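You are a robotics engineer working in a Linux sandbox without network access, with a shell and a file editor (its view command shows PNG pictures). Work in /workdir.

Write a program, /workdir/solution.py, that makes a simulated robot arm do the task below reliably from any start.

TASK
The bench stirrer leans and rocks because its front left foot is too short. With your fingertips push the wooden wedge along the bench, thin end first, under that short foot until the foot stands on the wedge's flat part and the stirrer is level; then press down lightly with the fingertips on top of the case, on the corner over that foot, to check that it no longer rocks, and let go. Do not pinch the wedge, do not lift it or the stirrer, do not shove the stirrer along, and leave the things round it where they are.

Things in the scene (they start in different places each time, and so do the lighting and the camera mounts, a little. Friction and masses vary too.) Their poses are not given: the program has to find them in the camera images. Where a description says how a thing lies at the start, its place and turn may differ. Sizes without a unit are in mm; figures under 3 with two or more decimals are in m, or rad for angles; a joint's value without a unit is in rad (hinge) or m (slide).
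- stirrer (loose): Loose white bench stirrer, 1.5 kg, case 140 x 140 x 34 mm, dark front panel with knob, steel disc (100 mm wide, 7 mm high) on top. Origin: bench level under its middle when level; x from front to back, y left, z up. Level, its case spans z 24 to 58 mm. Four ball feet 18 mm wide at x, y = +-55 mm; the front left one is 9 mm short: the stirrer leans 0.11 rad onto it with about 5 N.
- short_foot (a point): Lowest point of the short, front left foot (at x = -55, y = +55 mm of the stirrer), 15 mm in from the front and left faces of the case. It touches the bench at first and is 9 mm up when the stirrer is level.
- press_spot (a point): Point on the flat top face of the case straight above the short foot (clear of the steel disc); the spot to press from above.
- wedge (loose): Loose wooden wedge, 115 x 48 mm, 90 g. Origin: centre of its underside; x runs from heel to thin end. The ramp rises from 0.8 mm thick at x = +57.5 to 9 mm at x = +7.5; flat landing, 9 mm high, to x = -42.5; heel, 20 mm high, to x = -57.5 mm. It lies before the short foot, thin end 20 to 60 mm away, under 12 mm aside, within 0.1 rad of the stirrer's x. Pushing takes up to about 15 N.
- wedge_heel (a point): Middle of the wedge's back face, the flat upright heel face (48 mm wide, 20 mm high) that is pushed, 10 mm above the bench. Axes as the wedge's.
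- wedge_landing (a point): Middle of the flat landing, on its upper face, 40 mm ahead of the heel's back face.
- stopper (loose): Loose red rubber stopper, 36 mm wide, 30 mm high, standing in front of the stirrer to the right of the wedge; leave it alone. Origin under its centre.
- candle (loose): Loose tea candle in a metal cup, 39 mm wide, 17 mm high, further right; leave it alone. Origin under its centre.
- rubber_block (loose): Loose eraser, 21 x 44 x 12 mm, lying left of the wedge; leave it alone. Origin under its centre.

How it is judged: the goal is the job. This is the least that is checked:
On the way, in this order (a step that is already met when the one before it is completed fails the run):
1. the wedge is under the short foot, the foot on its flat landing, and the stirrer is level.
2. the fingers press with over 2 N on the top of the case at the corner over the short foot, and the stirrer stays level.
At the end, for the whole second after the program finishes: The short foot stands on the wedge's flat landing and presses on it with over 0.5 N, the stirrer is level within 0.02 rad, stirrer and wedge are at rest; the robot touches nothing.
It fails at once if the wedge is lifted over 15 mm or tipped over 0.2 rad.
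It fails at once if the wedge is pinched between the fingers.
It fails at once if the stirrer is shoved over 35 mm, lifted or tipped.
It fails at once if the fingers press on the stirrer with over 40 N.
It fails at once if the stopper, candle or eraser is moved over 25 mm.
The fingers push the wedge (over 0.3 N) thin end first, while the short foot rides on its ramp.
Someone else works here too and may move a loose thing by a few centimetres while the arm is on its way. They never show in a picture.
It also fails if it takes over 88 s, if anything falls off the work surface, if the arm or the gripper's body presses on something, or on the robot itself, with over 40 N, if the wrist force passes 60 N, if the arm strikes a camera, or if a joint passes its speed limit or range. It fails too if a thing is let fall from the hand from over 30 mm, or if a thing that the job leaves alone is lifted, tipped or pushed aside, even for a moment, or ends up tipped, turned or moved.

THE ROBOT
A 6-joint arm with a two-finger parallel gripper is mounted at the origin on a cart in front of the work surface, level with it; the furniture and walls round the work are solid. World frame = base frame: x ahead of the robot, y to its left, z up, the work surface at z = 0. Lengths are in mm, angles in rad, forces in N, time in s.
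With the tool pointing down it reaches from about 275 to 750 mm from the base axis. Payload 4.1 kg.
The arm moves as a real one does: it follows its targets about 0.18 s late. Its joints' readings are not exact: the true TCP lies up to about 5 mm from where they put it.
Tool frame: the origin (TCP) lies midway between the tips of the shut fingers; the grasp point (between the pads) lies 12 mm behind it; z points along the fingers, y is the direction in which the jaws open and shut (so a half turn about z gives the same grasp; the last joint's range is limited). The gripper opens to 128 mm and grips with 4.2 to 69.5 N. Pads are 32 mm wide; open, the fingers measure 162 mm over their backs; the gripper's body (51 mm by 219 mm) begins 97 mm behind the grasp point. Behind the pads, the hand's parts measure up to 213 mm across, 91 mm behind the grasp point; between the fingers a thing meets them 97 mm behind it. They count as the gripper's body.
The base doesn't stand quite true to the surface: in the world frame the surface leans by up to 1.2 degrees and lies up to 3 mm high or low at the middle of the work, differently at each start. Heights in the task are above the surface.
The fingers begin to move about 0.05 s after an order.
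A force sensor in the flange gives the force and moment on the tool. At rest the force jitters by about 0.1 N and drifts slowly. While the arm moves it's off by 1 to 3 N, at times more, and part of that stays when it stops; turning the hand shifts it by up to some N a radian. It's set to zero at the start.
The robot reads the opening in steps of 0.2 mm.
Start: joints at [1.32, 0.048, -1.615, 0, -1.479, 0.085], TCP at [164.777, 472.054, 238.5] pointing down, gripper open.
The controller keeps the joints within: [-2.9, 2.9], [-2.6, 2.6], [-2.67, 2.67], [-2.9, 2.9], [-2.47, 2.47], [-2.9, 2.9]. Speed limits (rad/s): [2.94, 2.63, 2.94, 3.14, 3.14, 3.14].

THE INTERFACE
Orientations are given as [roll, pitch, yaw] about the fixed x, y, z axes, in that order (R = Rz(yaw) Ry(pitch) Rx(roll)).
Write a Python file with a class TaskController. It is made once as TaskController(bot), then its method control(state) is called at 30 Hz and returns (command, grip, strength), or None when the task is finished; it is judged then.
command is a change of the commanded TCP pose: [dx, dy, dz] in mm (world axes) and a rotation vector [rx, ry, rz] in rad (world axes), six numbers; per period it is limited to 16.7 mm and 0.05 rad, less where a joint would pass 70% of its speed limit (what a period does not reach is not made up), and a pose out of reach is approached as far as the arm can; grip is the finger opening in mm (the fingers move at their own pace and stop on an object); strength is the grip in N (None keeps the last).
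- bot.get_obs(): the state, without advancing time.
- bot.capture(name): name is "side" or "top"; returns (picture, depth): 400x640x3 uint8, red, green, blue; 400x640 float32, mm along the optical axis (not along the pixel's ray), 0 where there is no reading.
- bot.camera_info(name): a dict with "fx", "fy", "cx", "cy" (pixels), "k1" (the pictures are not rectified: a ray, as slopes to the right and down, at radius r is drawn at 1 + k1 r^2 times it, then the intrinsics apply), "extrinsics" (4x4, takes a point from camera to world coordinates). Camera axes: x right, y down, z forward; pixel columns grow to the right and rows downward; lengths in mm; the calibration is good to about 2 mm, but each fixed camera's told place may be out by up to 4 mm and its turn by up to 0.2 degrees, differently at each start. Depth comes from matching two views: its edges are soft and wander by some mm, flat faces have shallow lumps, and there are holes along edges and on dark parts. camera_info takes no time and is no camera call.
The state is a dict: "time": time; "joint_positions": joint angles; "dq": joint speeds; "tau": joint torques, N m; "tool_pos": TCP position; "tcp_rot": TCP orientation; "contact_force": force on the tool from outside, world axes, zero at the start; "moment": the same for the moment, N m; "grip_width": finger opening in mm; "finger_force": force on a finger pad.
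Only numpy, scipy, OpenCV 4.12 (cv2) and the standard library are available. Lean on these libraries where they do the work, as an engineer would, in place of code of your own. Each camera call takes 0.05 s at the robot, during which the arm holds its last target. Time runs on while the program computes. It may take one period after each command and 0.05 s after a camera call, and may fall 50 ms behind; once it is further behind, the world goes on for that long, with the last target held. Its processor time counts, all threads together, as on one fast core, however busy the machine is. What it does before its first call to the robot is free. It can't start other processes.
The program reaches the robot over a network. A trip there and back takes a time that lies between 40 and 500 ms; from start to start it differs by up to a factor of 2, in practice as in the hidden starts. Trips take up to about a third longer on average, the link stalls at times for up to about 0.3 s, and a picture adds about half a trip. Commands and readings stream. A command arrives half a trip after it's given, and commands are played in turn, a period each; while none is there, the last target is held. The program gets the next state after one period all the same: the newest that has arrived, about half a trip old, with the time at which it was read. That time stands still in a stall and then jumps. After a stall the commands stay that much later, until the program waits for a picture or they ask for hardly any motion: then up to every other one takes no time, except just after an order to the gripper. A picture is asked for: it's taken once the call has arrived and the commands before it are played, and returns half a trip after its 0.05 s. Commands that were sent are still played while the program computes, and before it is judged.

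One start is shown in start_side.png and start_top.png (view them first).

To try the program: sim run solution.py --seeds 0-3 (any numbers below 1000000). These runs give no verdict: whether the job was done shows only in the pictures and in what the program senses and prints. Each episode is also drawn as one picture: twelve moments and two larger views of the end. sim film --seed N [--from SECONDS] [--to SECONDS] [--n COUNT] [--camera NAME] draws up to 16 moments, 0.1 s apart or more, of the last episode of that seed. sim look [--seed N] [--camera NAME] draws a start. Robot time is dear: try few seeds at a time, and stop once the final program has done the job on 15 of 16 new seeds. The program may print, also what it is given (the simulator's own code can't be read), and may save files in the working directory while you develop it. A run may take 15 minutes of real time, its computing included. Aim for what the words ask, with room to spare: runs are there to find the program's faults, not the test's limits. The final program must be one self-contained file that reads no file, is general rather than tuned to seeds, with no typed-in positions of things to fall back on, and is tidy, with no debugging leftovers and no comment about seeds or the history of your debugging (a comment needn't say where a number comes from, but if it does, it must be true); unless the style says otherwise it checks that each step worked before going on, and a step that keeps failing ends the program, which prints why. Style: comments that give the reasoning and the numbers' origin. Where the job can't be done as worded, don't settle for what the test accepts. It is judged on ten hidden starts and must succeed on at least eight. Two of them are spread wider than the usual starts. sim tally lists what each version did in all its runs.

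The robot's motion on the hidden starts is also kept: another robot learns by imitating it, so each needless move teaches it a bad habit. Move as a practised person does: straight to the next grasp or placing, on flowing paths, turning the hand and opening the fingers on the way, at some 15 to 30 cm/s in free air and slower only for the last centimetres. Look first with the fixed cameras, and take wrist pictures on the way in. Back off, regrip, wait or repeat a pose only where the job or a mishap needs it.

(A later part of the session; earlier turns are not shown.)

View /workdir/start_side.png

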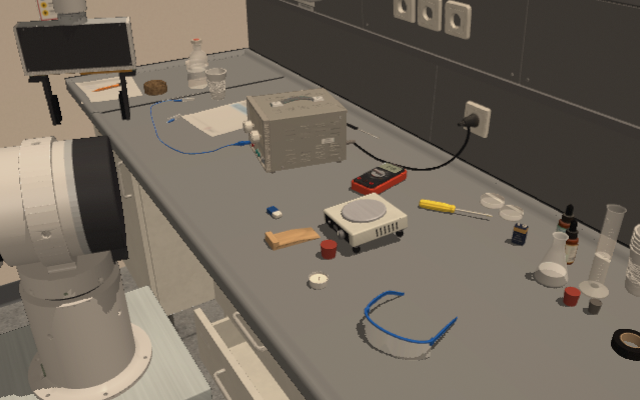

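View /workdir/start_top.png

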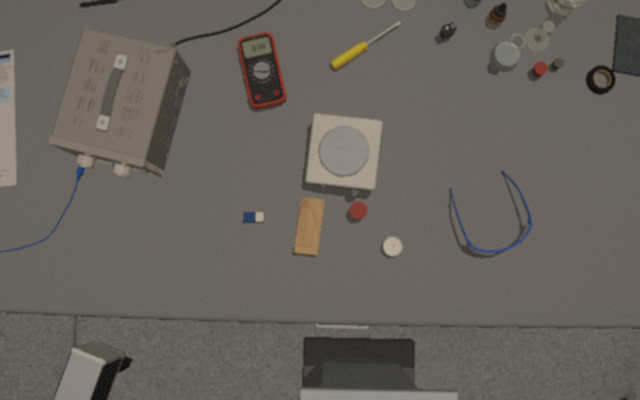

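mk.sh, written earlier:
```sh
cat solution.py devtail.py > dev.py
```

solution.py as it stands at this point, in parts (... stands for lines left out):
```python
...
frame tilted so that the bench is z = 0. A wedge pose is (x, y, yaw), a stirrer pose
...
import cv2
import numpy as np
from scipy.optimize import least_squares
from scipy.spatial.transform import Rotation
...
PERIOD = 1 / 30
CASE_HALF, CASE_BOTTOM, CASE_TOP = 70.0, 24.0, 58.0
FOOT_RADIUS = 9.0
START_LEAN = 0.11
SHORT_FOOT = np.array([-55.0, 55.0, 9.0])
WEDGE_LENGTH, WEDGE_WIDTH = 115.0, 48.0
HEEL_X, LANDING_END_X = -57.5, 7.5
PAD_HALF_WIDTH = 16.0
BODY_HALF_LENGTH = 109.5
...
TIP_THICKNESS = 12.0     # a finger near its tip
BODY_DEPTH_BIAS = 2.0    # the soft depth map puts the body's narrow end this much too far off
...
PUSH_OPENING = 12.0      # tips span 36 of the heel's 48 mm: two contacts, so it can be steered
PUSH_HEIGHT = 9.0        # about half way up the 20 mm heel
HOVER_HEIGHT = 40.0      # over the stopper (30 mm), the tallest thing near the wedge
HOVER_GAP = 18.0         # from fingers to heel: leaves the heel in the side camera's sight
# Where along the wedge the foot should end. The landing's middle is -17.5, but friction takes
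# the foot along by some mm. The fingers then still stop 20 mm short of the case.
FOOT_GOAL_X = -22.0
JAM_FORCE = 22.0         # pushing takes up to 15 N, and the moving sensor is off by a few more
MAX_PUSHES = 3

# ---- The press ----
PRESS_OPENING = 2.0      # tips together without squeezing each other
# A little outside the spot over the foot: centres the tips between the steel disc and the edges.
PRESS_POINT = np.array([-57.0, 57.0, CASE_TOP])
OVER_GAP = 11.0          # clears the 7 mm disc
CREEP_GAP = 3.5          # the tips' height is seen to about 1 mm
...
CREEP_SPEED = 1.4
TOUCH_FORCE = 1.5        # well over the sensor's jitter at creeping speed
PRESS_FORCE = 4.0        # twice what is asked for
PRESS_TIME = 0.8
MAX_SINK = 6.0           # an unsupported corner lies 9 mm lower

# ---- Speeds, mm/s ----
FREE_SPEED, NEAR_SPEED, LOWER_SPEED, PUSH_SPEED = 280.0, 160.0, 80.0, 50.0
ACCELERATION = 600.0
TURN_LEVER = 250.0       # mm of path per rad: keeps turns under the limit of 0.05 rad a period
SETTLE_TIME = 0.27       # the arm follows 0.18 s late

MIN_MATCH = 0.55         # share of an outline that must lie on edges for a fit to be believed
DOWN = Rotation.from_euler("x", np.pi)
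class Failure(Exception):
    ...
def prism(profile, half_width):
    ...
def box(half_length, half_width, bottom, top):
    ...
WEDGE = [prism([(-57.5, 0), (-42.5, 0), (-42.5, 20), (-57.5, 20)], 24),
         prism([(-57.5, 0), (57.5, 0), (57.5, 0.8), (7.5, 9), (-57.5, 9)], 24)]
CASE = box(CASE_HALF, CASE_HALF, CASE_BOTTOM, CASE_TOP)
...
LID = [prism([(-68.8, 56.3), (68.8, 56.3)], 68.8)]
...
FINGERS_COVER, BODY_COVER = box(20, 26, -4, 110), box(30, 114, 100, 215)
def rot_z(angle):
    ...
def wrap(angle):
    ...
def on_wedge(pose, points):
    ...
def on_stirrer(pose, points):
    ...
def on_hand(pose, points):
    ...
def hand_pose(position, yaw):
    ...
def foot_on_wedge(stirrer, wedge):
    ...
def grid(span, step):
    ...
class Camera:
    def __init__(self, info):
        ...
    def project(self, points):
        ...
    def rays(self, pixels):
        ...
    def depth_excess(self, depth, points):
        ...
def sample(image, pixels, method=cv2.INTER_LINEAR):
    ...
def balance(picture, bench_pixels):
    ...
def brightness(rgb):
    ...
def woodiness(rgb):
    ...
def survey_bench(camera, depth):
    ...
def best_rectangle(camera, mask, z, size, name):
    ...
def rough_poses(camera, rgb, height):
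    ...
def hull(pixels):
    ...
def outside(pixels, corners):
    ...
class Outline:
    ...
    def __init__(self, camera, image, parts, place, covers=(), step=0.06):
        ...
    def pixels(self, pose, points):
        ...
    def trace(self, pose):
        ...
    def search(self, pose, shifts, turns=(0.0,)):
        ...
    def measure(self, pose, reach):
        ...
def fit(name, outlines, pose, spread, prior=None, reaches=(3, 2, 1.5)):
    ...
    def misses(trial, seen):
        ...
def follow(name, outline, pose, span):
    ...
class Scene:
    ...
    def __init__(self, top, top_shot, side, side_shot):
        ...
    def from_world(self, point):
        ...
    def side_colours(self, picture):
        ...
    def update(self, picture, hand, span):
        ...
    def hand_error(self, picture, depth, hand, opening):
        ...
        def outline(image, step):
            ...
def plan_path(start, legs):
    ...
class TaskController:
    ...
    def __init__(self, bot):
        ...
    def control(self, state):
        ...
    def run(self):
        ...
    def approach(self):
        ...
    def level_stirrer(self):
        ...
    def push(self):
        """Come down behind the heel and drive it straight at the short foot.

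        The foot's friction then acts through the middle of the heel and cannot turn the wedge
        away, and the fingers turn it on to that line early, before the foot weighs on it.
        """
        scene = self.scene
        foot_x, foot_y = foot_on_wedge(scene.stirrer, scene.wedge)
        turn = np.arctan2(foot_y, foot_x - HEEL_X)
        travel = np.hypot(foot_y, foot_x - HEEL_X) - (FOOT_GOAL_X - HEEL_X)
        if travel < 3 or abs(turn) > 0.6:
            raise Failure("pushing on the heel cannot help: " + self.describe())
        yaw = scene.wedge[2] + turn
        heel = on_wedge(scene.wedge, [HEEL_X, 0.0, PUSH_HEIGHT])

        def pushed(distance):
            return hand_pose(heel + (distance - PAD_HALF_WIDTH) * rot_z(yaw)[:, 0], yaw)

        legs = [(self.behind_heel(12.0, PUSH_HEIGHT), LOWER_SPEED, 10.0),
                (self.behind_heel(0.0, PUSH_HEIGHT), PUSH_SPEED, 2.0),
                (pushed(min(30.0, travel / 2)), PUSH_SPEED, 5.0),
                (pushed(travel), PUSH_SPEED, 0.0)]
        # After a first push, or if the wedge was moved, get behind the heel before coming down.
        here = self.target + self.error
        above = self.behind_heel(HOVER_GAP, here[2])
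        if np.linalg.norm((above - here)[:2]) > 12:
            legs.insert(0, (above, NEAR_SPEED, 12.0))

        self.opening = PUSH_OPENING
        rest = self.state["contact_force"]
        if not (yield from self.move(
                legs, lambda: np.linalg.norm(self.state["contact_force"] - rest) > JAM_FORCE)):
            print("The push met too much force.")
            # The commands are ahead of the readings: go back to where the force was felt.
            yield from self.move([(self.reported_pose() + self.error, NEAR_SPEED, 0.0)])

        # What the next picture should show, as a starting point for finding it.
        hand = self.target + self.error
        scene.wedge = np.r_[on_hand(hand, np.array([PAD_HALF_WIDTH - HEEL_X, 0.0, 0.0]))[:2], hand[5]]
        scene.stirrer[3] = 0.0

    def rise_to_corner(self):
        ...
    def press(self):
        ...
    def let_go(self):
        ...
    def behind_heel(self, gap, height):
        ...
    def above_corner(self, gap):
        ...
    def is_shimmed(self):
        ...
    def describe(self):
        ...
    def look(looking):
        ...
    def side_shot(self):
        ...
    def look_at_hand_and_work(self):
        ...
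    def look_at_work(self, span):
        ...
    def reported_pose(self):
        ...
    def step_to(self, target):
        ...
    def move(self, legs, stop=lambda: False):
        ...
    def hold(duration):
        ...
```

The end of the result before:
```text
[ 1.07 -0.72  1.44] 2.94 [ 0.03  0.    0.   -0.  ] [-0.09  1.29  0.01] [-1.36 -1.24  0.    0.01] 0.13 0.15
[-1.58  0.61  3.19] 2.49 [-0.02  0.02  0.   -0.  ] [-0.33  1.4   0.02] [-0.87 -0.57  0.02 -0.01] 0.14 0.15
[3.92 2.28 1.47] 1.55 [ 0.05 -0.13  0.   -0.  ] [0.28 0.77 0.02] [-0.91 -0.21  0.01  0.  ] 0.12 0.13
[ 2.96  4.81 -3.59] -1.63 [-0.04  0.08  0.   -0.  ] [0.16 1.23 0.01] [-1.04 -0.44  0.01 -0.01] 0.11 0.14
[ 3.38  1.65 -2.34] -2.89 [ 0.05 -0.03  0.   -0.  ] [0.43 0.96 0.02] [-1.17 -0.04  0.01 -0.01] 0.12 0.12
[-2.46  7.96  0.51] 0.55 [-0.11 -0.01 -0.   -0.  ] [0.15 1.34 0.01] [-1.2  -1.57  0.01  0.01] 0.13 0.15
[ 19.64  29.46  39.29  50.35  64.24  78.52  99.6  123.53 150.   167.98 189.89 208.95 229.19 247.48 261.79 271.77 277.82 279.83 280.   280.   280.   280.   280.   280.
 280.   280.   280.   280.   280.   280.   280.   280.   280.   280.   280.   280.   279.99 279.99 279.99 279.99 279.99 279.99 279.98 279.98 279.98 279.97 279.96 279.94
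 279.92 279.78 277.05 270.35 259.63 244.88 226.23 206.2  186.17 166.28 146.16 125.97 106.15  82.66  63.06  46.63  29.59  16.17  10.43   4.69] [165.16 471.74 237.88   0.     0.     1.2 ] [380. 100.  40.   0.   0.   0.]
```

```bash
cd /workdir; sim run dev.py --seeds 4-7
```

```text
seed 4: ran (16.57 s, 0.23 s of it while the program computed)
  peaks (forces smoothed over 0.04 s; joint_speed as a share of its limit): {'wrist_N': 14.65, 'joint_speed': 0.2}
  printed:
    id 427879
    S [709.11  23.33  -0.25   0.11] W [581.58 110.58  -0.32] foot [90.36  8.31]
    t 3.9 dS [ 0.01 -0.06 -0.    0.  ] dW [0.4  1.06 0.02] foot [90.47  5.5 ] err [-4.73  2.1  -1.16]
    t 9.0 dS [ 1.53 -2.1  -0.04  0.  ] dW [ 0.6   0.99 -0.03] foot [-18.66  -1.08] err [-4.73  2.1  -1.16]
    The corner bears 7.7 N at a height of 58.1 mm.
    t 15.1 dS [-0.04  0.23  0.   -0.  ] dW [0.01 0.15 0.  ] foot [-18.74  -0.98] err [-4.73  2.1  -1.16]
    Done: the foot is at x = -18.7, y = -1.0 mm of the wedge and the stirrer leans 0.003 rad
seed 5: ran (17.13 s, 0.29 s of it while the program computed)
  peaks (forces smoothed over 0.04 s; joint_speed as a share of its limit): {'wrist_N': 10.45, 'joint_speed': 0.22}
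  printed:
    id 386103
    S [635.59  23.11  -0.13   0.11] W [476.3   95.92  -0.22] foot [111.97  13.33]
    t 3.8 dS [-0.03  0.03  0.   -0.  ] dW [-0.29  1.34  0.03] foot [112.66   8.92] err [-1.24  1.31  2.6 ]
    t 9.5 dS [ 2.57 -2.24 -0.05  0.  ] dW [ 1.84  2.76 -0.04] foot [-17.86  -2.35] err [-1.24  1.31  2.6 ]
    The corner bears 8.0 N at a height of 58.2 mm.
    t 15.7 dS [-0.53  0.11  0.01  0.  ] dW [ 0.11 -0.02  0.  ] foot [-18.93  -2.73] err [-1.24  1.31  2.6 ]
    Done: the foot is at x = -18.9, y = -2.7 mm of the wedge and the stirrer leans 0.005 rad
seed 6: ran (16.67 s, 0.25 s of it while the program computed)
  peaks (forces smoothed over 0.04 s; joint_speed as a share of its limit): {'wrist_N': 9.13, 'joint_speed': 0.23}
  printed:
    id 414186
    S [621.83  -2.65  -0.07   0.11] W [494.65  62.54  -0.11] foot [76.95  1.59]
    t 3.8 dS [-0.09 -0.02  0.   -0.  ] dW [0.64 1.58 0.01] foot [76.36 -0.58] err [ 1.36  0.69 -1.58]
    t 8.5 dS [ 3.14 -2.91 -0.05  0.01] dW [ 2.15  0.89 -0.04] foot [-17.98  -1.16] err [ 1.36  0.69 -1.58]
    The corner bears 7.8 N at a height of 57.4 mm.
    t 15.2 dS [-0.25  0.83  0.01 -0.01] dW [0.2  0.14 0.  ] foot [-18.86  -0.82] err [ 1.36  0.69 -1.58]
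    Done: the foot is at x = -18.9, y = -0.8 mm of the wedge and the stirrer leans 0.007 rad
seed 7: ran (17.4 s, 0.23 s of it while the program computed)
  peaks (forces smoothed over 0.04 s; joint_speed as a share of its limit): {'wrist_N': 8.65, 'joint_speed': 0.2}
  printed:
    id 399025
    S [705.39  69.83  -0.16   0.11] W [559.12 154.55  -0.1 ] foot [102.84 -11.83]
    t 3.7 dS [ 0.    0.08  0.   -0.  ] dW [0.14 1.28 0.01] foot [102.48 -13.89] err [ 2.42  3.76 -2.98]
    t 8.9 dS [ 5.94 -5.61 -0.12  0.  ] dW [ 1.74  1.75 -0.02] foot [-10.3  -0.3] err [ 2.42  3.76 -2.98]
    The corner bears 7.0 N at a height of 56.7 mm.
    t 15.9 dS [-0.19 -0.01  0.    0.  ] dW [-0.13 -0.34 -0.02] foot [-10.55  -0.29] err [ 2.42  3.76 -2.98]
    Done: the foot is at x = -10.6, y = -0.3 mm of the wedge and the stirrer leans 0.003 rad
seed 4 drawn, picture: /workdir/pics/film_16_4.png
seed 5 drawn, picture: /workdir/pics/film_16_5.png
seed 6 drawn, picture: /workdir/pics/film_16_6.png
seed 7 drawn, picture: /workdir/pics/film_16_7.png
4 run
```

```bash
cd /workdir; cat > fl.py <<'E'
import pickle,sys,numpy as np
np.set_printoptions(precision=1,suppress=True,linewidth=170,legacy='1.25')
for n in sys.argv[1:]:
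    d=pickle.load(open(f'data/r_{n}.pkl','rb')); L=[l[0] for l in d['log'] if l[0]['tool_pos'][2]<18]
    f0=np.mean([l['contact_force'] for l in L[:8]],0); m0=np.mean([l['moment'] for l in L[:8]],0); e=max(L,key=lambda l:l['tool_pos'][0])['tool_pos']; print(n)
    for l in L[::2]:
        r=np.linalg.norm((l['tool_pos']-e)[:2])
        if r<95: print('%.2f x=%.0f z=%.1f'%(l['time'],r-22,l['tool_pos'][2]),l['contact_force']-f0,(l['moment']-m0)*10)
E
python3 fl.py 399025 414186; sim film --seed 7 --from 5.5 --to 8 --n 12 --camera top
```

```text
399025
5.45 x=71 z=11.5 [0.4 0.4 0.4] [0.2 0.2 0. ]
5.52 x=68 z=11.5 [-0.1  0.5  0.8] [ 0.2  0.4 -0. ]
5.58 x=65 z=11.5 [-0.2  0.2 -0.6] [ 0.1  0.4 -0.1]
5.65 x=62 z=11.6 [-0.1 -0.7 -0.1] [-0.   0.2 -0.1]
5.73 x=59 z=11.5 [-6.8  1.3  7. ] [ 3.8 14.3  0.8]
5.79 x=56 z=11.5 [-6.6  1.2  6.6] [ 3.5 13.3  0.7]
5.86 x=53 z=11.6 [-6.1  1.6  6. ] [ 3.3 12.2  0.7]
5.93 x=50 z=11.6 [-6.2  0.4  3.7] [ 3.  11.7  0.6]
5.99 x=47 z=11.6 [-4.9  0.1  3.9] [ 2.  10.8  0.2]
6.05 x=44 z=11.6 [-5.1  0.9  3.9] [ 2.2 11.3  0.3]
6.12 x=40 z=11.6 [-5.2  0.7  4. ] [ 2.1 11.3  0.2]
6.18 x=37 z=11.7 [-5.3  1.4  4. ] [ 2.1 11.2  0.3]
6.27 x=33 z=11.7 [-5.2  0.8  5.5] [ 2.1 11.   0.2]
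6.33 x=30 z=11.7 [-5.3  0.8  4.9] [ 2.1 10.8  0.2]
6.38 x=27 z=11.7 [-5.1  0.6  4.4] [ 2.1 10.8  0.2]
6.45 x=24 z=11.8 [-4.4  0.8  4.7] [ 2.  10.5  0.2]
6.52 x=20 z=11.8 [-5.   0.5  4.5] [ 2.1 10.3  0.1]
6.58 x=17 z=11.8 [-4.6  0.5  4.2] [ 1.7 10.3  0.1]
6.64 x=14 z=11.9 [-3.1  0.4  4.6] [1.7 9.9 0. ]
6.72 x=10 z=11.9 [-4.6  0.5  3. ] [1.6 9.9 0.1]
6.79 x=6 z=11.9 [-4.7 -0.1  3.3] [1.5 9.7 0. ]
6.81 x=5 z=11.9 [-4.6 -0.2  3.4] [1.5 9.6 0.1]
6.90 x=0 z=11.9 [-4.   0.5  2.6] [1.2 8.9 0.1]
7.00 x=-5 z=12.0 [-0.7 -1.2 -0.3] [-0.6  2.1 -0.2]
7.07 x=-8 z=12.0 [-5.3  0.9  3.6] [ 3.  10.4  0.5]
7.13 x=-11 z=12.0 [-5.1  0.5  3. ] [ 2.1 10.6  0.2]
7.19 x=-14 z=12.0 [-4.4  0.7  3.2] [ 2.2 10.2  0.2]
7.24 x=-16 z=12.0 [-4.7  0.8  4.7] [ 2.2 10.5  0.3]
7.33 x=-19 z=12.1 [-4.5  1.4  4.8] [ 2.1 10.5  0.2]
7.40 x=-21 z=12.0 [-4.1 -1.3  2.6] [-3.5  9.4 -0.8]
7.45 x=-22 z=11.9 [-2.9 -1.7  2.7] [-3.3  7.1 -0.7]
7.52 x=-22 z=11.8 [0.2 0.4 0.8] [-0.3  0.5 -0.1]
7.58 x=-21 z=11.9 [0.8 0.1 0.4] [ 0.  -0.8 -0.1]
7.66 x=-19 z=12.8 [ 1.8  0.9 -0.7] [ 0.  -0.7 -0.1]
7.72 x=-16 z=15.6 [ 0.8 -0.  -1.5] [0.  0.1 0. ]
414186
5.04 x=72 z=13.4 [ 0.1  0.5 -0. ] [ 0.2 -0.1 -0.1]
5.11 x=69 z=13.7 [ 0.8 -0.5 -0.6] [0.  0.1 0. ]
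5.18 x=65 z=13.5 [-0.7 -0.6 -0.2] [0.  0.1 0. ]
5.25 x=62 z=13.2 [-2.8  0.2  2.4] [1.  5.4 0.1]
5.33 x=60 z=12.8 [-8.1  1.1  6.6] [ 3.7 16.4  0.6]
5.39 x=57 z=12.6 [-6.4  0.6  5.7] [ 1.6 13.5 -0.1]
5.46 x=54 z=12.5 [-5.8  0.3  6.1] [ 1.1 12.9 -0. ]
5.50 x=52 z=12.5 [-5.4  0.4  5.1] [ 0.9 12.8 -0. ]
5.54 x=49 z=12.4 [-5.7  0.1  5.5] [ 1.  12.6  0.1]
5.65 x=44 z=12.4 [-5.5  0.8  4.9] [ 1.1 12.3  0.1]
5.72 x=40 z=12.4 [-5.8  1.3  5.3] [ 1.1 12.5 -0.1]
5.78 x=37 z=12.3 [-7.   0.4  5. ] [ 1.1 12.3 -0.2]
5.84 x=34 z=12.3 [-6.   0.2  4.5] [ 0.9 12.  -0. ]
5.90 x=31 z=12.2 [-5.3  0.8  4.3] [ 1.  11.8 -0. ]
5.98 x=27 z=12.1 [-5.4  1.2  5. ] [ 1.  11.9 -0.1]
6.06 x=24 z=12.1 [-5.8  0.9  5.5] [ 1.1 11.7 -0.2]
6.12 x=21 z=12.1 [-5.6  0.3  3.8] [ 0.9 11.3 -0.1]
6.19 x=18 z=12.0 [-6.   0.5  3.5] [ 1.  11.  -0.1]
6.26 x=14 z=12.0 [-5.3  1.2  4.6] [ 0.9 11.1 -0.1]
6.29 x=13 z=12.0 [-5.   0.7  4.5] [ 0.8 11.  -0. ]
6.39 x=8 z=11.9 [-4.6  0.4  3.2] [ 0.5  8.6 -0.1]
6.46 x=4 z=11.9 [-1.5 -0.9 -0.6] [-0.2  2.7 -0.1]
6.49 x=2 z=11.8 [-2.9  0.   0.1] [-1.   5.9 -0.7]
6.53 x=0 z=11.8 [-6.1 -1.   2.7] [-1.8 11.7 -1.1]
6.62 x=-4 z=11.7 [-5.8 -0.4  2.6] [ 1.1 11.9  0. ]
6.70 x=-8 z=11.6 [-5.3  0.8  2.7] [ 1.3 11.7  0.2]
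6.78 x=-12 z=11.6 [-5.   0.8  3.8] [ 1.2 12.  -0. ]
6.81 x=-13 z=11.6 [-4.7  0.8  4.3] [ 1.3 11.9 -0. ]
6.88 x=-16 z=11.5 [-5.1  0.4  4.8] [ 1.4 12.1  0.1]
6.99 x=-21 z=11.5 [-4.6 -0.9  3.5] [-2.8 10.  -0.9]
7.06 x=-22 z=11.3 [-3.5 -1.7  3.3] [-4.5  7.6 -0.9]
7.11 x=-22 z=11.2 [-1.9 -0.7  0.6] [-1.9  2.7 -0.4]
7.17 x=-22 z=11.3 [ 0.1 -0.5  0.8] [-0.1 -0.7 -0. ]
7.26 x=-19 z=12.3 [ 0.7 -0.1 -0.8] [ 0.  -1.   0.1]
7.30 x=-17 z=13.9 [0.3 0.3 0.7] [ 0.1 -0.4 -0. ]
picture: /workdir/pics/part_0_7.png
```

```bash
cd /workdir; for v in 22.0 100.0; do sed "s/280.0, 160.0, 80.0, 50.0/280.0, 160.0, 80.0, $v/" dev.py > devv.py; echo == $v; sim run devv.py --seeds 6-7 | grep -E "seed.*:|dS|wrist"; python3 fl.py 399025 | awk 'NR%2==0' | head -45; done
```

```text
== 22.0
seed 6: ran (24.1 s, 0.33 s of it while the program computed)
  peaks (forces smoothed over 0.04 s; joint_speed as a share of its limit): {'wrist_N': 9.51, 'joint_speed': 0.23}
    t 3.8 dS [-0.09 -0.02  0.   -0.  ] dW [0.64 1.58 0.01] foot [76.36 -0.58] err [ 1.36  0.69 -1.58]
    t 11.3 dS [ 12.06 -11.33  -0.2   -0.  ] dW [ 1.84  0.85 -0.05] foot [ 1.04 -0.29] err [ 1.36  0.69 -1.58]
    t 16.1 dS [ 0.86  0.12 -0.02 -0.  ] dW [ 2.28  0.52 -0.04] foot [-22.23  -0.72] err [ 1.36  0.69 -1.58]
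    t 22.6 dS [ 0.04  0.07  0.   -0.  ] dW [-0.06 -0.18 -0.  ] foot [-22.27  -0.61] err [ 1.36  0.69 -1.58]
seed 7: ran (25.77 s, 0.41 s of it while the program computed)
  peaks (forces smoothed over 0.04 s; joint_speed as a share of its limit): {'wrist_N': 8.23, 'joint_speed': 0.2}
    t 3.7 dS [ 0.    0.08  0.   -0.  ] dW [0.14 1.28 0.01] foot [102.48 -13.89] err [ 2.42  3.76 -2.98]
    t 12.5 dS [ 12.54 -13.89  -0.24  -0.  ] dW [ 1.61  0.96 -0.05] foot [ 5.73 -0.13] err [ 2.42  3.76 -2.98]
    t 17.4 dS [ 2.46 -0.18 -0.02 -0.  ] dW [ 1.18 -0.22 -0.03] foot [-19.26   0.71] err [ 2.42  3.76 -2.98]
    t 24.3 dS [-0.25  0.13  0.01  0.  ] dW [ 0.1   0.39 -0.  ] foot [-19.89   0.1 ] err [ 2.42  3.76 -2.98]
seed 6 drawn, picture: /workdir/pics/film_18_6.png
seed 7 drawn, picture: /workdir/pics/film_18_7.png
7.89 x=71 z=11.7 [-5.7  1.2  5.5] [ 3.  12.1  0.4]
8.01 x=68 z=11.7 [-6.2  0.5  5.6] [ 2.8 12.1  0.4]
8.16 x=65 z=11.7 [-6.2  1.   4.7] [ 2.6 12.2  0.3]
8.30 x=62 z=11.7 [-5.9  0.2  4.7] [ 2.4 12.2  0.3]
8.43 x=59 z=11.7 [-5.5  1.   4.8] [ 2.1 11.5  0.2]
8.57 x=56 z=11.7 [-5.4  0.4  5.3] [ 2.  11.3  0.1]
8.69 x=53 z=11.8 [-5.3  0.3  4.6] [ 1.9 11.3  0.1]
8.82 x=50 z=11.8 [-4.8  0.8  4.1] [ 2.  11.1  0.2]
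8.96 x=47 z=11.8 [-4.6  1.   4.5] [ 2.  11.   0.2]
9.09 x=44 z=11.8 [-5.   1.2  4. ] [ 2.  11.   0.2]
9.18 x=42 z=11.9 [-4.7  1.   4. ] [ 1.9 10.8  0.2]
9.36 x=39 z=11.9 [-5.4  0.4  4.1] [ 1.8 10.7  0.2]
9.50 x=35 z=11.9 [-5.7  0.2  4.6] [ 1.8 10.7  0.1]
9.60 x=33 z=11.9 [-5.2  1.6  4.5] [ 1.7 10.3  0.1]
9.77 x=29 z=11.9 [-4.9  0.4  3.6] [ 1.5 10.1  0.1]
9.88 x=26 z=11.9 [-4.1  0.2  3.2] [1.4 9.9 0.1]
10.03 x=23 z=12.0 [-4.3  1.1  2.9] [1.2 9.7 0.2]
10.16 x=20 z=12.0 [-4.5  0.6  1.9] [1.3 9.6 0.1]
10.28 x=18 z=12.0 [-4.1  0.9  1.8] [1.3 9.3 0.1]
10.42 x=15 z=12.1 [-4.5  0.7  2. ] [1.3 9.2 0.2]
10.55 x=12 z=12.1 [-4.1  0.2  2.3] [1.1 8.9 0.1]
10.70 x=9 z=12.1 [-4.1  0.8  1.6] [1.2 8.7 0.1]
10.82 x=8 z=12.1 [-4.2  0.8  1.6] [2.  9.9 0.3]
10.96 x=7 z=12.1 [-2.9 -0.5  0.1] [-1.5  7.1 -0.6]
11.09 x=8 z=12.1 [ 1.1 -0.2 -0.5] [-0.  -0.7 -0.1]
11.23 x=14 z=16.8 [-1.  -0.1 -1.1] [-0.1  0.3 -0.1]
14.32 x=15 z=13.0 [-0.7 -0.7  0. ] [-0.1 -0.  -0.1]
14.46 x=10 z=12.0 [-0.1 -0.9 -0.5] [-0.2 -0.1 -0.1]
14.59 x=7 z=12.9 [ 0.  -0.1 -0.1] [-0.1  0.2 -0.1]
14.72 x=5 z=12.8 [-5.4  0.7  4.5] [ 2.2 11.   0.2]
14.85 x=2 z=12.8 [-4.9  0.5  5.2] [ 2.5 10.9  0.2]
14.99 x=-1 z=12.8 [-6.   0.4  5. ] [ 2.6 10.9  0.2]
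15.13 x=-4 z=12.8 [-5.2  0.8  5.2] [ 2.7 10.8  0.2]
15.22 x=-6 z=12.8 [-4.7  0.7  4.7] [ 2.6 10.9  0.2]
15.39 x=-10 z=12.9 [-4.8  0.3  5.4] [ 2.5 10.9  0.1]
15.53 x=-13 z=12.8 [-6.   1.1  4.6] [ 2.7 11.   0.1]
15.66 x=-16 z=12.9 [-5.8  0.2  5.1] [ 2.5 10.7  0.1]
15.80 x=-19 z=12.9 [-5.2  1.   4.5] [ 2.7 10.9  0.3]
15.91 x=-21 z=12.9 [-5.   1.3  5.4] [ 2.4 10.6  0.2]
16.06 x=-22 z=12.4 [-0.6 -0.6  0.8] [-0.6  1.2 -0.2]
16.18 x=-19 z=12.7 [ 0.7 -0.2 -0.5] [-0.1 -0.4 -0.1]
16.27 x=-14 z=17.5 [ 0.3  0.2 -2. ] [-0.   0.3 -0.2]
== 100.0
seed 6: ran (15.7 s, 0.25 s of it while the program computed)
  peaks (forces smoothed over 0.04 s; joint_speed as a share of its limit): {'wrist_N': 8.78, 'joint_speed': 0.23}
    t 3.8 dS [-0.09 -0.02  0.   -0.  ] dW [0.64 1.58 0.01] foot [76.36 -0.58] err [ 1.36  0.69 -1.58]
    t 7.4 dS [ 6.38 -3.31 -0.09  0.01] dW [ 2.89  1.77 -0.04] foot [-13.22   0.15] err [ 1.36  0.69 -1.58]
    t 14.2 dS [-0.3   0.27  0.   -0.  ] dW [-0.26 -0.28 -0.01] foot [-13.59   0.27] err [ 1.36  0.69 -1.58]
seed 7: ran (15.93 s, 0.23 s of it while the program computed)
  peaks (forces smoothed over 0.04 s; joint_speed as a share of its limit): {'wrist_N': 8.01, 'joint_speed': 0.2}
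    t 3.7 dS [ 0.    0.08  0.   -0.  ] dW [0.14 1.28 0.01] foot [102.48 -13.89] err [ 2.42  3.76 -2.98]
    t 7.5 dS [ 4.59 -3.6  -0.09  0.  ] dW [ 1.17  2.16 -0.04] foot [-13.03  -0.53] err [ 2.42  3.76 -2.98]
    t 14.5 dS [-0.03  0.21  0.   -0.  ] dW [ 0.11 -0.04 -0.  ] foot [-13.31  -0.46] err [ 2.42  3.76 -2.98]
seed 6 drawn, picture: /workdir/pics/film_20_6.png
seed 7 drawn, picture: /workdir/pics/film_20_7.png
5.00 x=71 z=11.9 [0.5 0.3 1.7] [ 0.2  0.1 -0.1]
5.11 x=61 z=11.7 [0.6 0.4 0.3] [0.2 0.1 0. ]
5.27 x=47 z=11.6 [-4.2  0.8  5.3] [ 2.1 11.2  0.3]
5.38 x=35 z=11.7 [-4.5  0.4  4.7] [ 2.  11.1  0.1]
5.52 x=22 z=11.8 [-4.6  1.6  5.2] [ 2.1 10.6  0.2]
5.65 x=9 z=11.9 [-4.5  0.1  4.5] [ 1.8 10.1  0.1]
5.79 x=-5 z=12.0 [-4.9  0.5  5.2] [ 1.2 10.6 -0.2]
5.93 x=-15 z=11.9 [-5.4  0.1  4.6] [ 2.3 10.5  0.3]
6.05 x=-21 z=11.6 [-2.9  0.7  2. ] [ 0.7  8.5 -0.1]
6.18 x=-22 z=11.4 [0.7 0.6 0.2] [ 0.2 -0.7 -0. ]
6.33 x=-18 z=13.3 [ 1.  0. -0.] [ 0.  -1.  -0.1]
```

```bash
cd /workdir; for v in "30 130" "100 60"; do set -- $v; cat dev.py > devv.py; cat >> devv.py <<E
_B2=TaskController
class TaskController(_B2):
    def level_stirrer(s):
        sc=s.scene; fx,fy=foot_on_wedge(sc.stirrer,sc.wedge); yaw=sc.wedge[2]+np.arctan2(fy,fx-HEEL_X); D=np.hypot(fy,fx-HEEL_X)+HEEL_X
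        heel=on_wedge(sc.wedge,[HEEL_X,0,9.]); P=lambda x: hand_pose(heel+(D-x-16)*rot_z(yaw)[:,0],yaw); S0=sc.stirrer.copy()
        def see(tag):
            yield from s.hold(.3)
            pic,_=s.side_shot(); h=s.reported_pose()+s.error
            o=Outline(sc.side,brightness(sc.side_colours(pic)),LID,on_stirrer,[on_hand(h,FINGERS_COVER),on_hand(h,BODY_COVER)])
            sc.stirrer=follow('s',o,sc.stirrer+sc.stirrer_bias,15)-sc.stirrer_bias; print('@',tag,(sc.stirrer-S0)*[1,1,10,10])
        yield from s.move([(s.behind_heel(12,9),80,10),(s.behind_heel(0,9),$1,2),(P(48),$1,0)]); yield from see('entry $1')
        yield from s.move([(P(2),$2,0)]); yield from see('ramp $2')
        yield from s.move([(P(-22),$2,0)]); yield from see('landing')
        s.target=None; raise Failure('x')
E
sim run devv.py --seeds 6-7 | grep -E "seed.*: |@|Error"; done
```

```text
seed 6: ran (10.52 s, 0.18 s of it while the program computed)
    @ entry 30 [ 5.27 -5.34 -0.91 -0.1 ]
    @ ramp 130 [ 8.4  -7.91 -1.35 -1.  ]
    @ landing [ 17.92 -11.9   -2.39  -1.14]
seed 7: ran (11.13 s, 0.17 s of it while the program computed)
    @ entry 30 [ 2.35 -3.23 -0.55 -0.18]
    @ ramp 130 [ 3.18 -4.07 -0.61 -1.07]
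    @ landing [ 9.06 -5.69 -1.27 -1.09]
seed 6 drawn, picture: /workdir/pics/film_22_6.png
seed 7 drawn, picture: /workdir/pics/film_22_7.png
seed 6: ran (10.01 s, 0.23 s of it while the program computed)
    @ entry 100 [ 2.09 -1.67 -0.3  -0.26]
    @ ramp 60 [ 2.85 -1.67 -0.33 -1.13]
    @ landing [ 3.96 -2.46 -0.52 -1.06]
seed 7: ran (10.11 s, 0.17 s of it while the program computed)
    @ entry 100 [ 1.4  -1.73 -0.29 -0.24]
    @ ramp 60 [ 1.65 -2.17 -0.37 -1.08]
    @ landing [ 1.83 -2.45 -0.4  -1.06]
seed 6 drawn, picture: /workdir/pics/film_24_6.png
seed 7 drawn, picture: /workdir/pics/film_24_7.png
```

```bash
cd /workdir; python3 - <<'E'
s=open('solution.py').read()
s=s.replace("""JAM_FORCE = 22.0""","""# (Foot's place along the wedge, speed in mm/s up to there.) In trials the stirrer was dragged
# least when the foot took the thin end's 0.8 mm edge briskly and slid over the landing slowly.
PUSH_STAGES = ((46.0, 100.0), (12.0, 65.0), (FOOT_GOAL_X, 40.0))
JAM_FORCE = 22.0""")
s=s.replace("FREE_SPEED, NEAR_SPEED, LOWER_SPEED, PUSH_SPEED = 280.0, 160.0, 80.0, 50.0","FREE_SPEED, NEAR_SPEED, LOWER_SPEED = 280.0, 160.0, 80.0")
s=s.replace("""        travel = np.hypot(foot_y, foot_x - HEEL_X) - (FOOT_GOAL_X - HEEL_X)
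        if travel < 3 or abs(turn) > 0.6:
""","""        foot_along = HEEL_X + np.hypot(foot_y, foot_x - HEEL_X)
        stages = [(foot_along - x, speed) for x, speed in PUSH_STAGES if foot_along - x > 3]
        if not stages or abs(turn) > 0.6:
""")
s=s.replace("""        legs = [(self.behind_heel(12.0, PUSH_HEIGHT), LOWER_SPEED, 10.0),
                (self.behind_heel(0.0, PUSH_HEIGHT), PUSH_SPEED, 2.0),
                (pushed(min(30.0, travel / 2)), PUSH_SPEED, 5.0),
                (pushed(travel), PUSH_SPEED, 0.0)]
""","""        first_travel, first_speed = stages[0]
        legs = [(self.behind_heel(12.0, PUSH_HEIGHT), LOWER_SPEED, 10.0),
                (self.behind_heel(0.0, PUSH_HEIGHT), min(LOWER_SPEED, first_speed), 2.0),
                (pushed(0.6 * first_travel), first_speed, 5.0)]    # the turn ends here
        legs += [(pushed(travel), speed, 5.0) for travel, speed in stages]
""")
open('solution.py','w').write(s)
E
sh mk.sh; sim run dev.py --seeds 6-13 | grep -v -E "drawn|printed"
```

```text
seed 6: ran (16.02 s, 0.18 s of it while the program computed)
  peaks (forces smoothed over 0.04 s; joint_speed as a share of its limit): {'wrist_N': 8.24, 'joint_speed': 0.23}
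    id 414186
    S [621.83  -2.65  -0.07   0.11] W [494.65  62.54  -0.11] foot [76.95  1.59]
    t 3.8 dS [-0.09 -0.02  0.   -0.  ] dW [0.64 1.58 0.01] foot [76.36 -0.58] err [ 1.36  0.69 -1.58]
    t 8.1 dS [ 4.   -3.32 -0.06  0.01] dW [ 2.92  1.25 -0.06] foot [-17.25  -1.63] err [ 1.36  0.69 -1.58]
    The corner bears 8.2 N at a height of 57.4 mm.
    t 14.6 dS [-0.33  0.88  0.01 -0.01] dW [-0.02 -0.    0.  ] foot [-18.03  -1.09] err [ 1.36  0.69 -1.58]
    Done: the foot is at x = -18.0, y = -1.1 mm of the wedge and the stirrer leans 0.002 rad
seed 7: ran (16.46 s, 0.17 s of it while the program computed)
  peaks (forces smoothed over 0.04 s; joint_speed as a share of its limit): {'wrist_N': 7.75, 'joint_speed': 0.2}
    id 399025
    S [705.39  69.83  -0.16   0.11] W [559.12 154.55  -0.1 ] foot [102.84 -11.83]
    t 3.7 dS [ 0.    0.08  0.   -0.  ] dW [0.14 1.28 0.01] foot [102.48 -13.89] err [ 2.42  3.76 -2.98]
    t 8.2 dS [ 3.34 -3.41 -0.07  0.  ] dW [ 2.27  2.44 -0.04] foot [-16.36  -2.16] err [ 2.42  3.76 -2.98]
    The corner bears 7.3 N at a height of 56.7 mm.
    t 15.1 dS [-0.13  0.41  0.   -0.  ] dW [ 0.31 -0.14 -0.  ] foot [-17.09  -1.95] err [ 2.42  3.76 -2.98]
    Done: the foot is at x = -17.1, y = -1.9 mm of the wedge and the stirrer leans 0.002 rad
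seed 8: ran (17.97 s, 0.28 s of it while the program computed)
  peaks (forces smoothed over 0.04 s; joint_speed as a share of its limit): {'wrist_N': 9.81, 'joint_speed': 0.23}
    id 394152
    S [651.94  36.91   0.17   0.11] W [510.09  64.57   0.15] foot [80.27  4.91]
    t 4.3 dS [-0.02 -0.07  0.    0.  ] dW [-0.01  1.15  0.01] foot [80.04  2.86] err [-1.15  3.08 -0.92]
    t 8.8 dS [ 3.89 -3.69 -0.05  0.02] dW [3.23 1.52 0.09] foot [-19.64  -0.35] err [-1.15  3.08 -0.92]
    The corner bears 8.7 N at a height of 55.9 mm.
    t 16.4 dS [ 0.14 -0.24 -0.    0.  ] dW [-0.17  0.01  0.  ] foot [-19.37  -0.63] err [-1.15  3.08 -0.92]
    Done: the foot is at x = -19.4, y = -0.6 mm of the wedge and the stirrer leans 0.021 rad
seed 9: ran (15.67 s, 0.23 s of it while the program computed)
  peaks (forces smoothed over 0.04 s; joint_speed as a share of its limit): {'wrist_N': 8.93, 'joint_speed': 0.22}
    id 400654
    S [647.66 113.38   0.25   0.11] W [497.08 131.56   0.17] foot [86.63  7.37]
    t 3.9 dS [-0.07 -0.13  0.   -0.  ] dW [0.07 1.39 0.02] foot [86.23  4.31] err [5.12 2.78 2.67]
    t 8.5 dS [ 4.85 -2.72 -0.07  0.01] dW [ 2.39  1.97 -0.06] foot [-17.14  -2.03] err [5.12 2.78 2.67]
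    The corner bears 8.3 N at a height of 58.6 mm.
    t 14.2 dS [-0.56  1.19  0.01 -0.01] dW [-0.26  0.11  0.01] foot [-17.72  -1.26] err [5.12 2.78 2.67]
    Done: the foot is at x = -17.7, y = -1.3 mm of the wedge and the stirrer leans 0.004 rad
seed 10: ran (16.61 s, 0.28 s of it while the program computed)
  peaks (forces smoothed over 0.04 s; joint_speed as a share of its limit): {'wrist_N': 10.88, 'joint_speed': 0.2}
    id 417101
    S [670.58  94.7   -0.21   0.11] W [534.06 173.7   -0.15] foot [95.56 -0.11]
    t 3.6 dS [ 0.03  0.01  0.   -0.  ] dW [0.64 0.94 0.02] foot [95.   -2.82] err [ 1.06  4.28 -0.83]
    t 8.1 dS [11.14 -5.23 -0.13 -0.01] dW [1.34 0.9  0.08] foot [-3.61  2.16] err [ 1.06  4.28 -0.83]
    The corner bears 8.0 N at a height of 57.3 mm.
    t 15.1 dS [-0.3  -0.03  0.01  0.  ] dW [0.13 0.39 0.  ] foot [-4.44  1.49] err [ 1.06  4.28 -0.83]
    Done: the foot is at x = -4.4, y = 1.5 mm of the wedge and the stirrer leans -0.002 rad
seed 11: ran (17.03 s, 0.28 s of it while the program computed)
  peaks (forces smoothed over 0.04 s; joint_speed as a share of its limit): {'wrist_N': 10.1, 'joint_speed': 0.2}
    id 376965
    S [682.03  17.55  -0.28   0.11] W [540.92 120.54  -0.36] foot [109.55   3.4 ]
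    t 4.0 dS [-0.05 -0.08  0.   -0.  ] dW [ 0.37 -0.37  0.01] foot [109.02   1.87] err [-6.14  1.37  1.93]
    t 8.8 dS [ 3.08 -2.8  -0.05  0.  ] dW [ 1.54  2.19 -0.04] foot [-16.44  -1.63] err [-6.14  1.37  1.93]
    The corner bears 7.7 N at a height of 57.7 mm.
    t 15.5 dS [ 0.02  0.17 -0.   -0.  ] dW [0.09 0.08 0.  ] foot [-16.54  -1.55] err [-6.14  1.37  1.93]
    Done: the foot is at x = -16.5, y = -1.5 mm of the wedge and the stirrer leans 0.001 rad
seed 12: ran (16.61 s, 0.2 s of it while the program computed)
  peaks (forces smoothed over 0.04 s; joint_speed as a share of its limit): {'wrist_N': 15.71, 'joint_speed': 0.21}
    id 372841
    S [659.61  18.4   -0.19   0.11] W [515.55  97.76  -0.27] foot [101.34  12.38]
    t 3.7 dS [-0.1  -0.03  0.   -0.  ] dW [0.62 0.94 0.01] foot [100.93  10.68] err [ 0.74  5.23 -3.88]
    t 8.1 dS [ 2.4  -1.97 -0.04  0.  ] dW [ 0.9   1.28 -0.04] foot [-17.81  -1.06] err [ 0.74  5.23 -3.88]
    The corner bears 7.5 N at a height of 56.1 mm.
    t 15.2 dS [-0.19  0.15  0.   -0.  ] dW [0.24 0.58 0.01] foot [-18.32  -1.51] err [ 0.74  5.23 -3.88]
    Done: the foot is at x = -18.3, y = -1.5 mm of the wedge and the stirrer leans 0.002 rad
seed 13: ran (17.47 s, 0.23 s of it while the program computed)
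  peaks (forces smoothed over 0.04 s; joint_speed as a share of its limit): {'wrist_N': 11.63, 'joint_speed': 0.23}
    id 425353
    S [670.78 -31.02  -0.14   0.11] W [513.56  53.4   -0.24] foot [113.07   4.83]
    t 4.0 dS [-0.03 -0.01  0.   -0.  ] dW [0.28 1.69 0.01] foot [113.14   2.21] err [3.92 4.13 0.66]
    t 8.8 dS [ 2.32 -2.8  -0.04  0.01] dW [ 0.17  1.64 -0.03] foot [-16.93  -1.56] err [3.92 4.13 0.66]
    The corner bears 8.1 N at a height of 56.9 mm.
    t 16.0 dS [-0.25  0.54  0.01 -0.  ] dW [0.09 0.31 0.01] foot [-17.65  -1.66] err [3.92 4.13 0.66]
    Done: the foot is at x = -17.7, y = -1.7 mm of the wedge and the stirrer leans 0.005 rad
8 run
```

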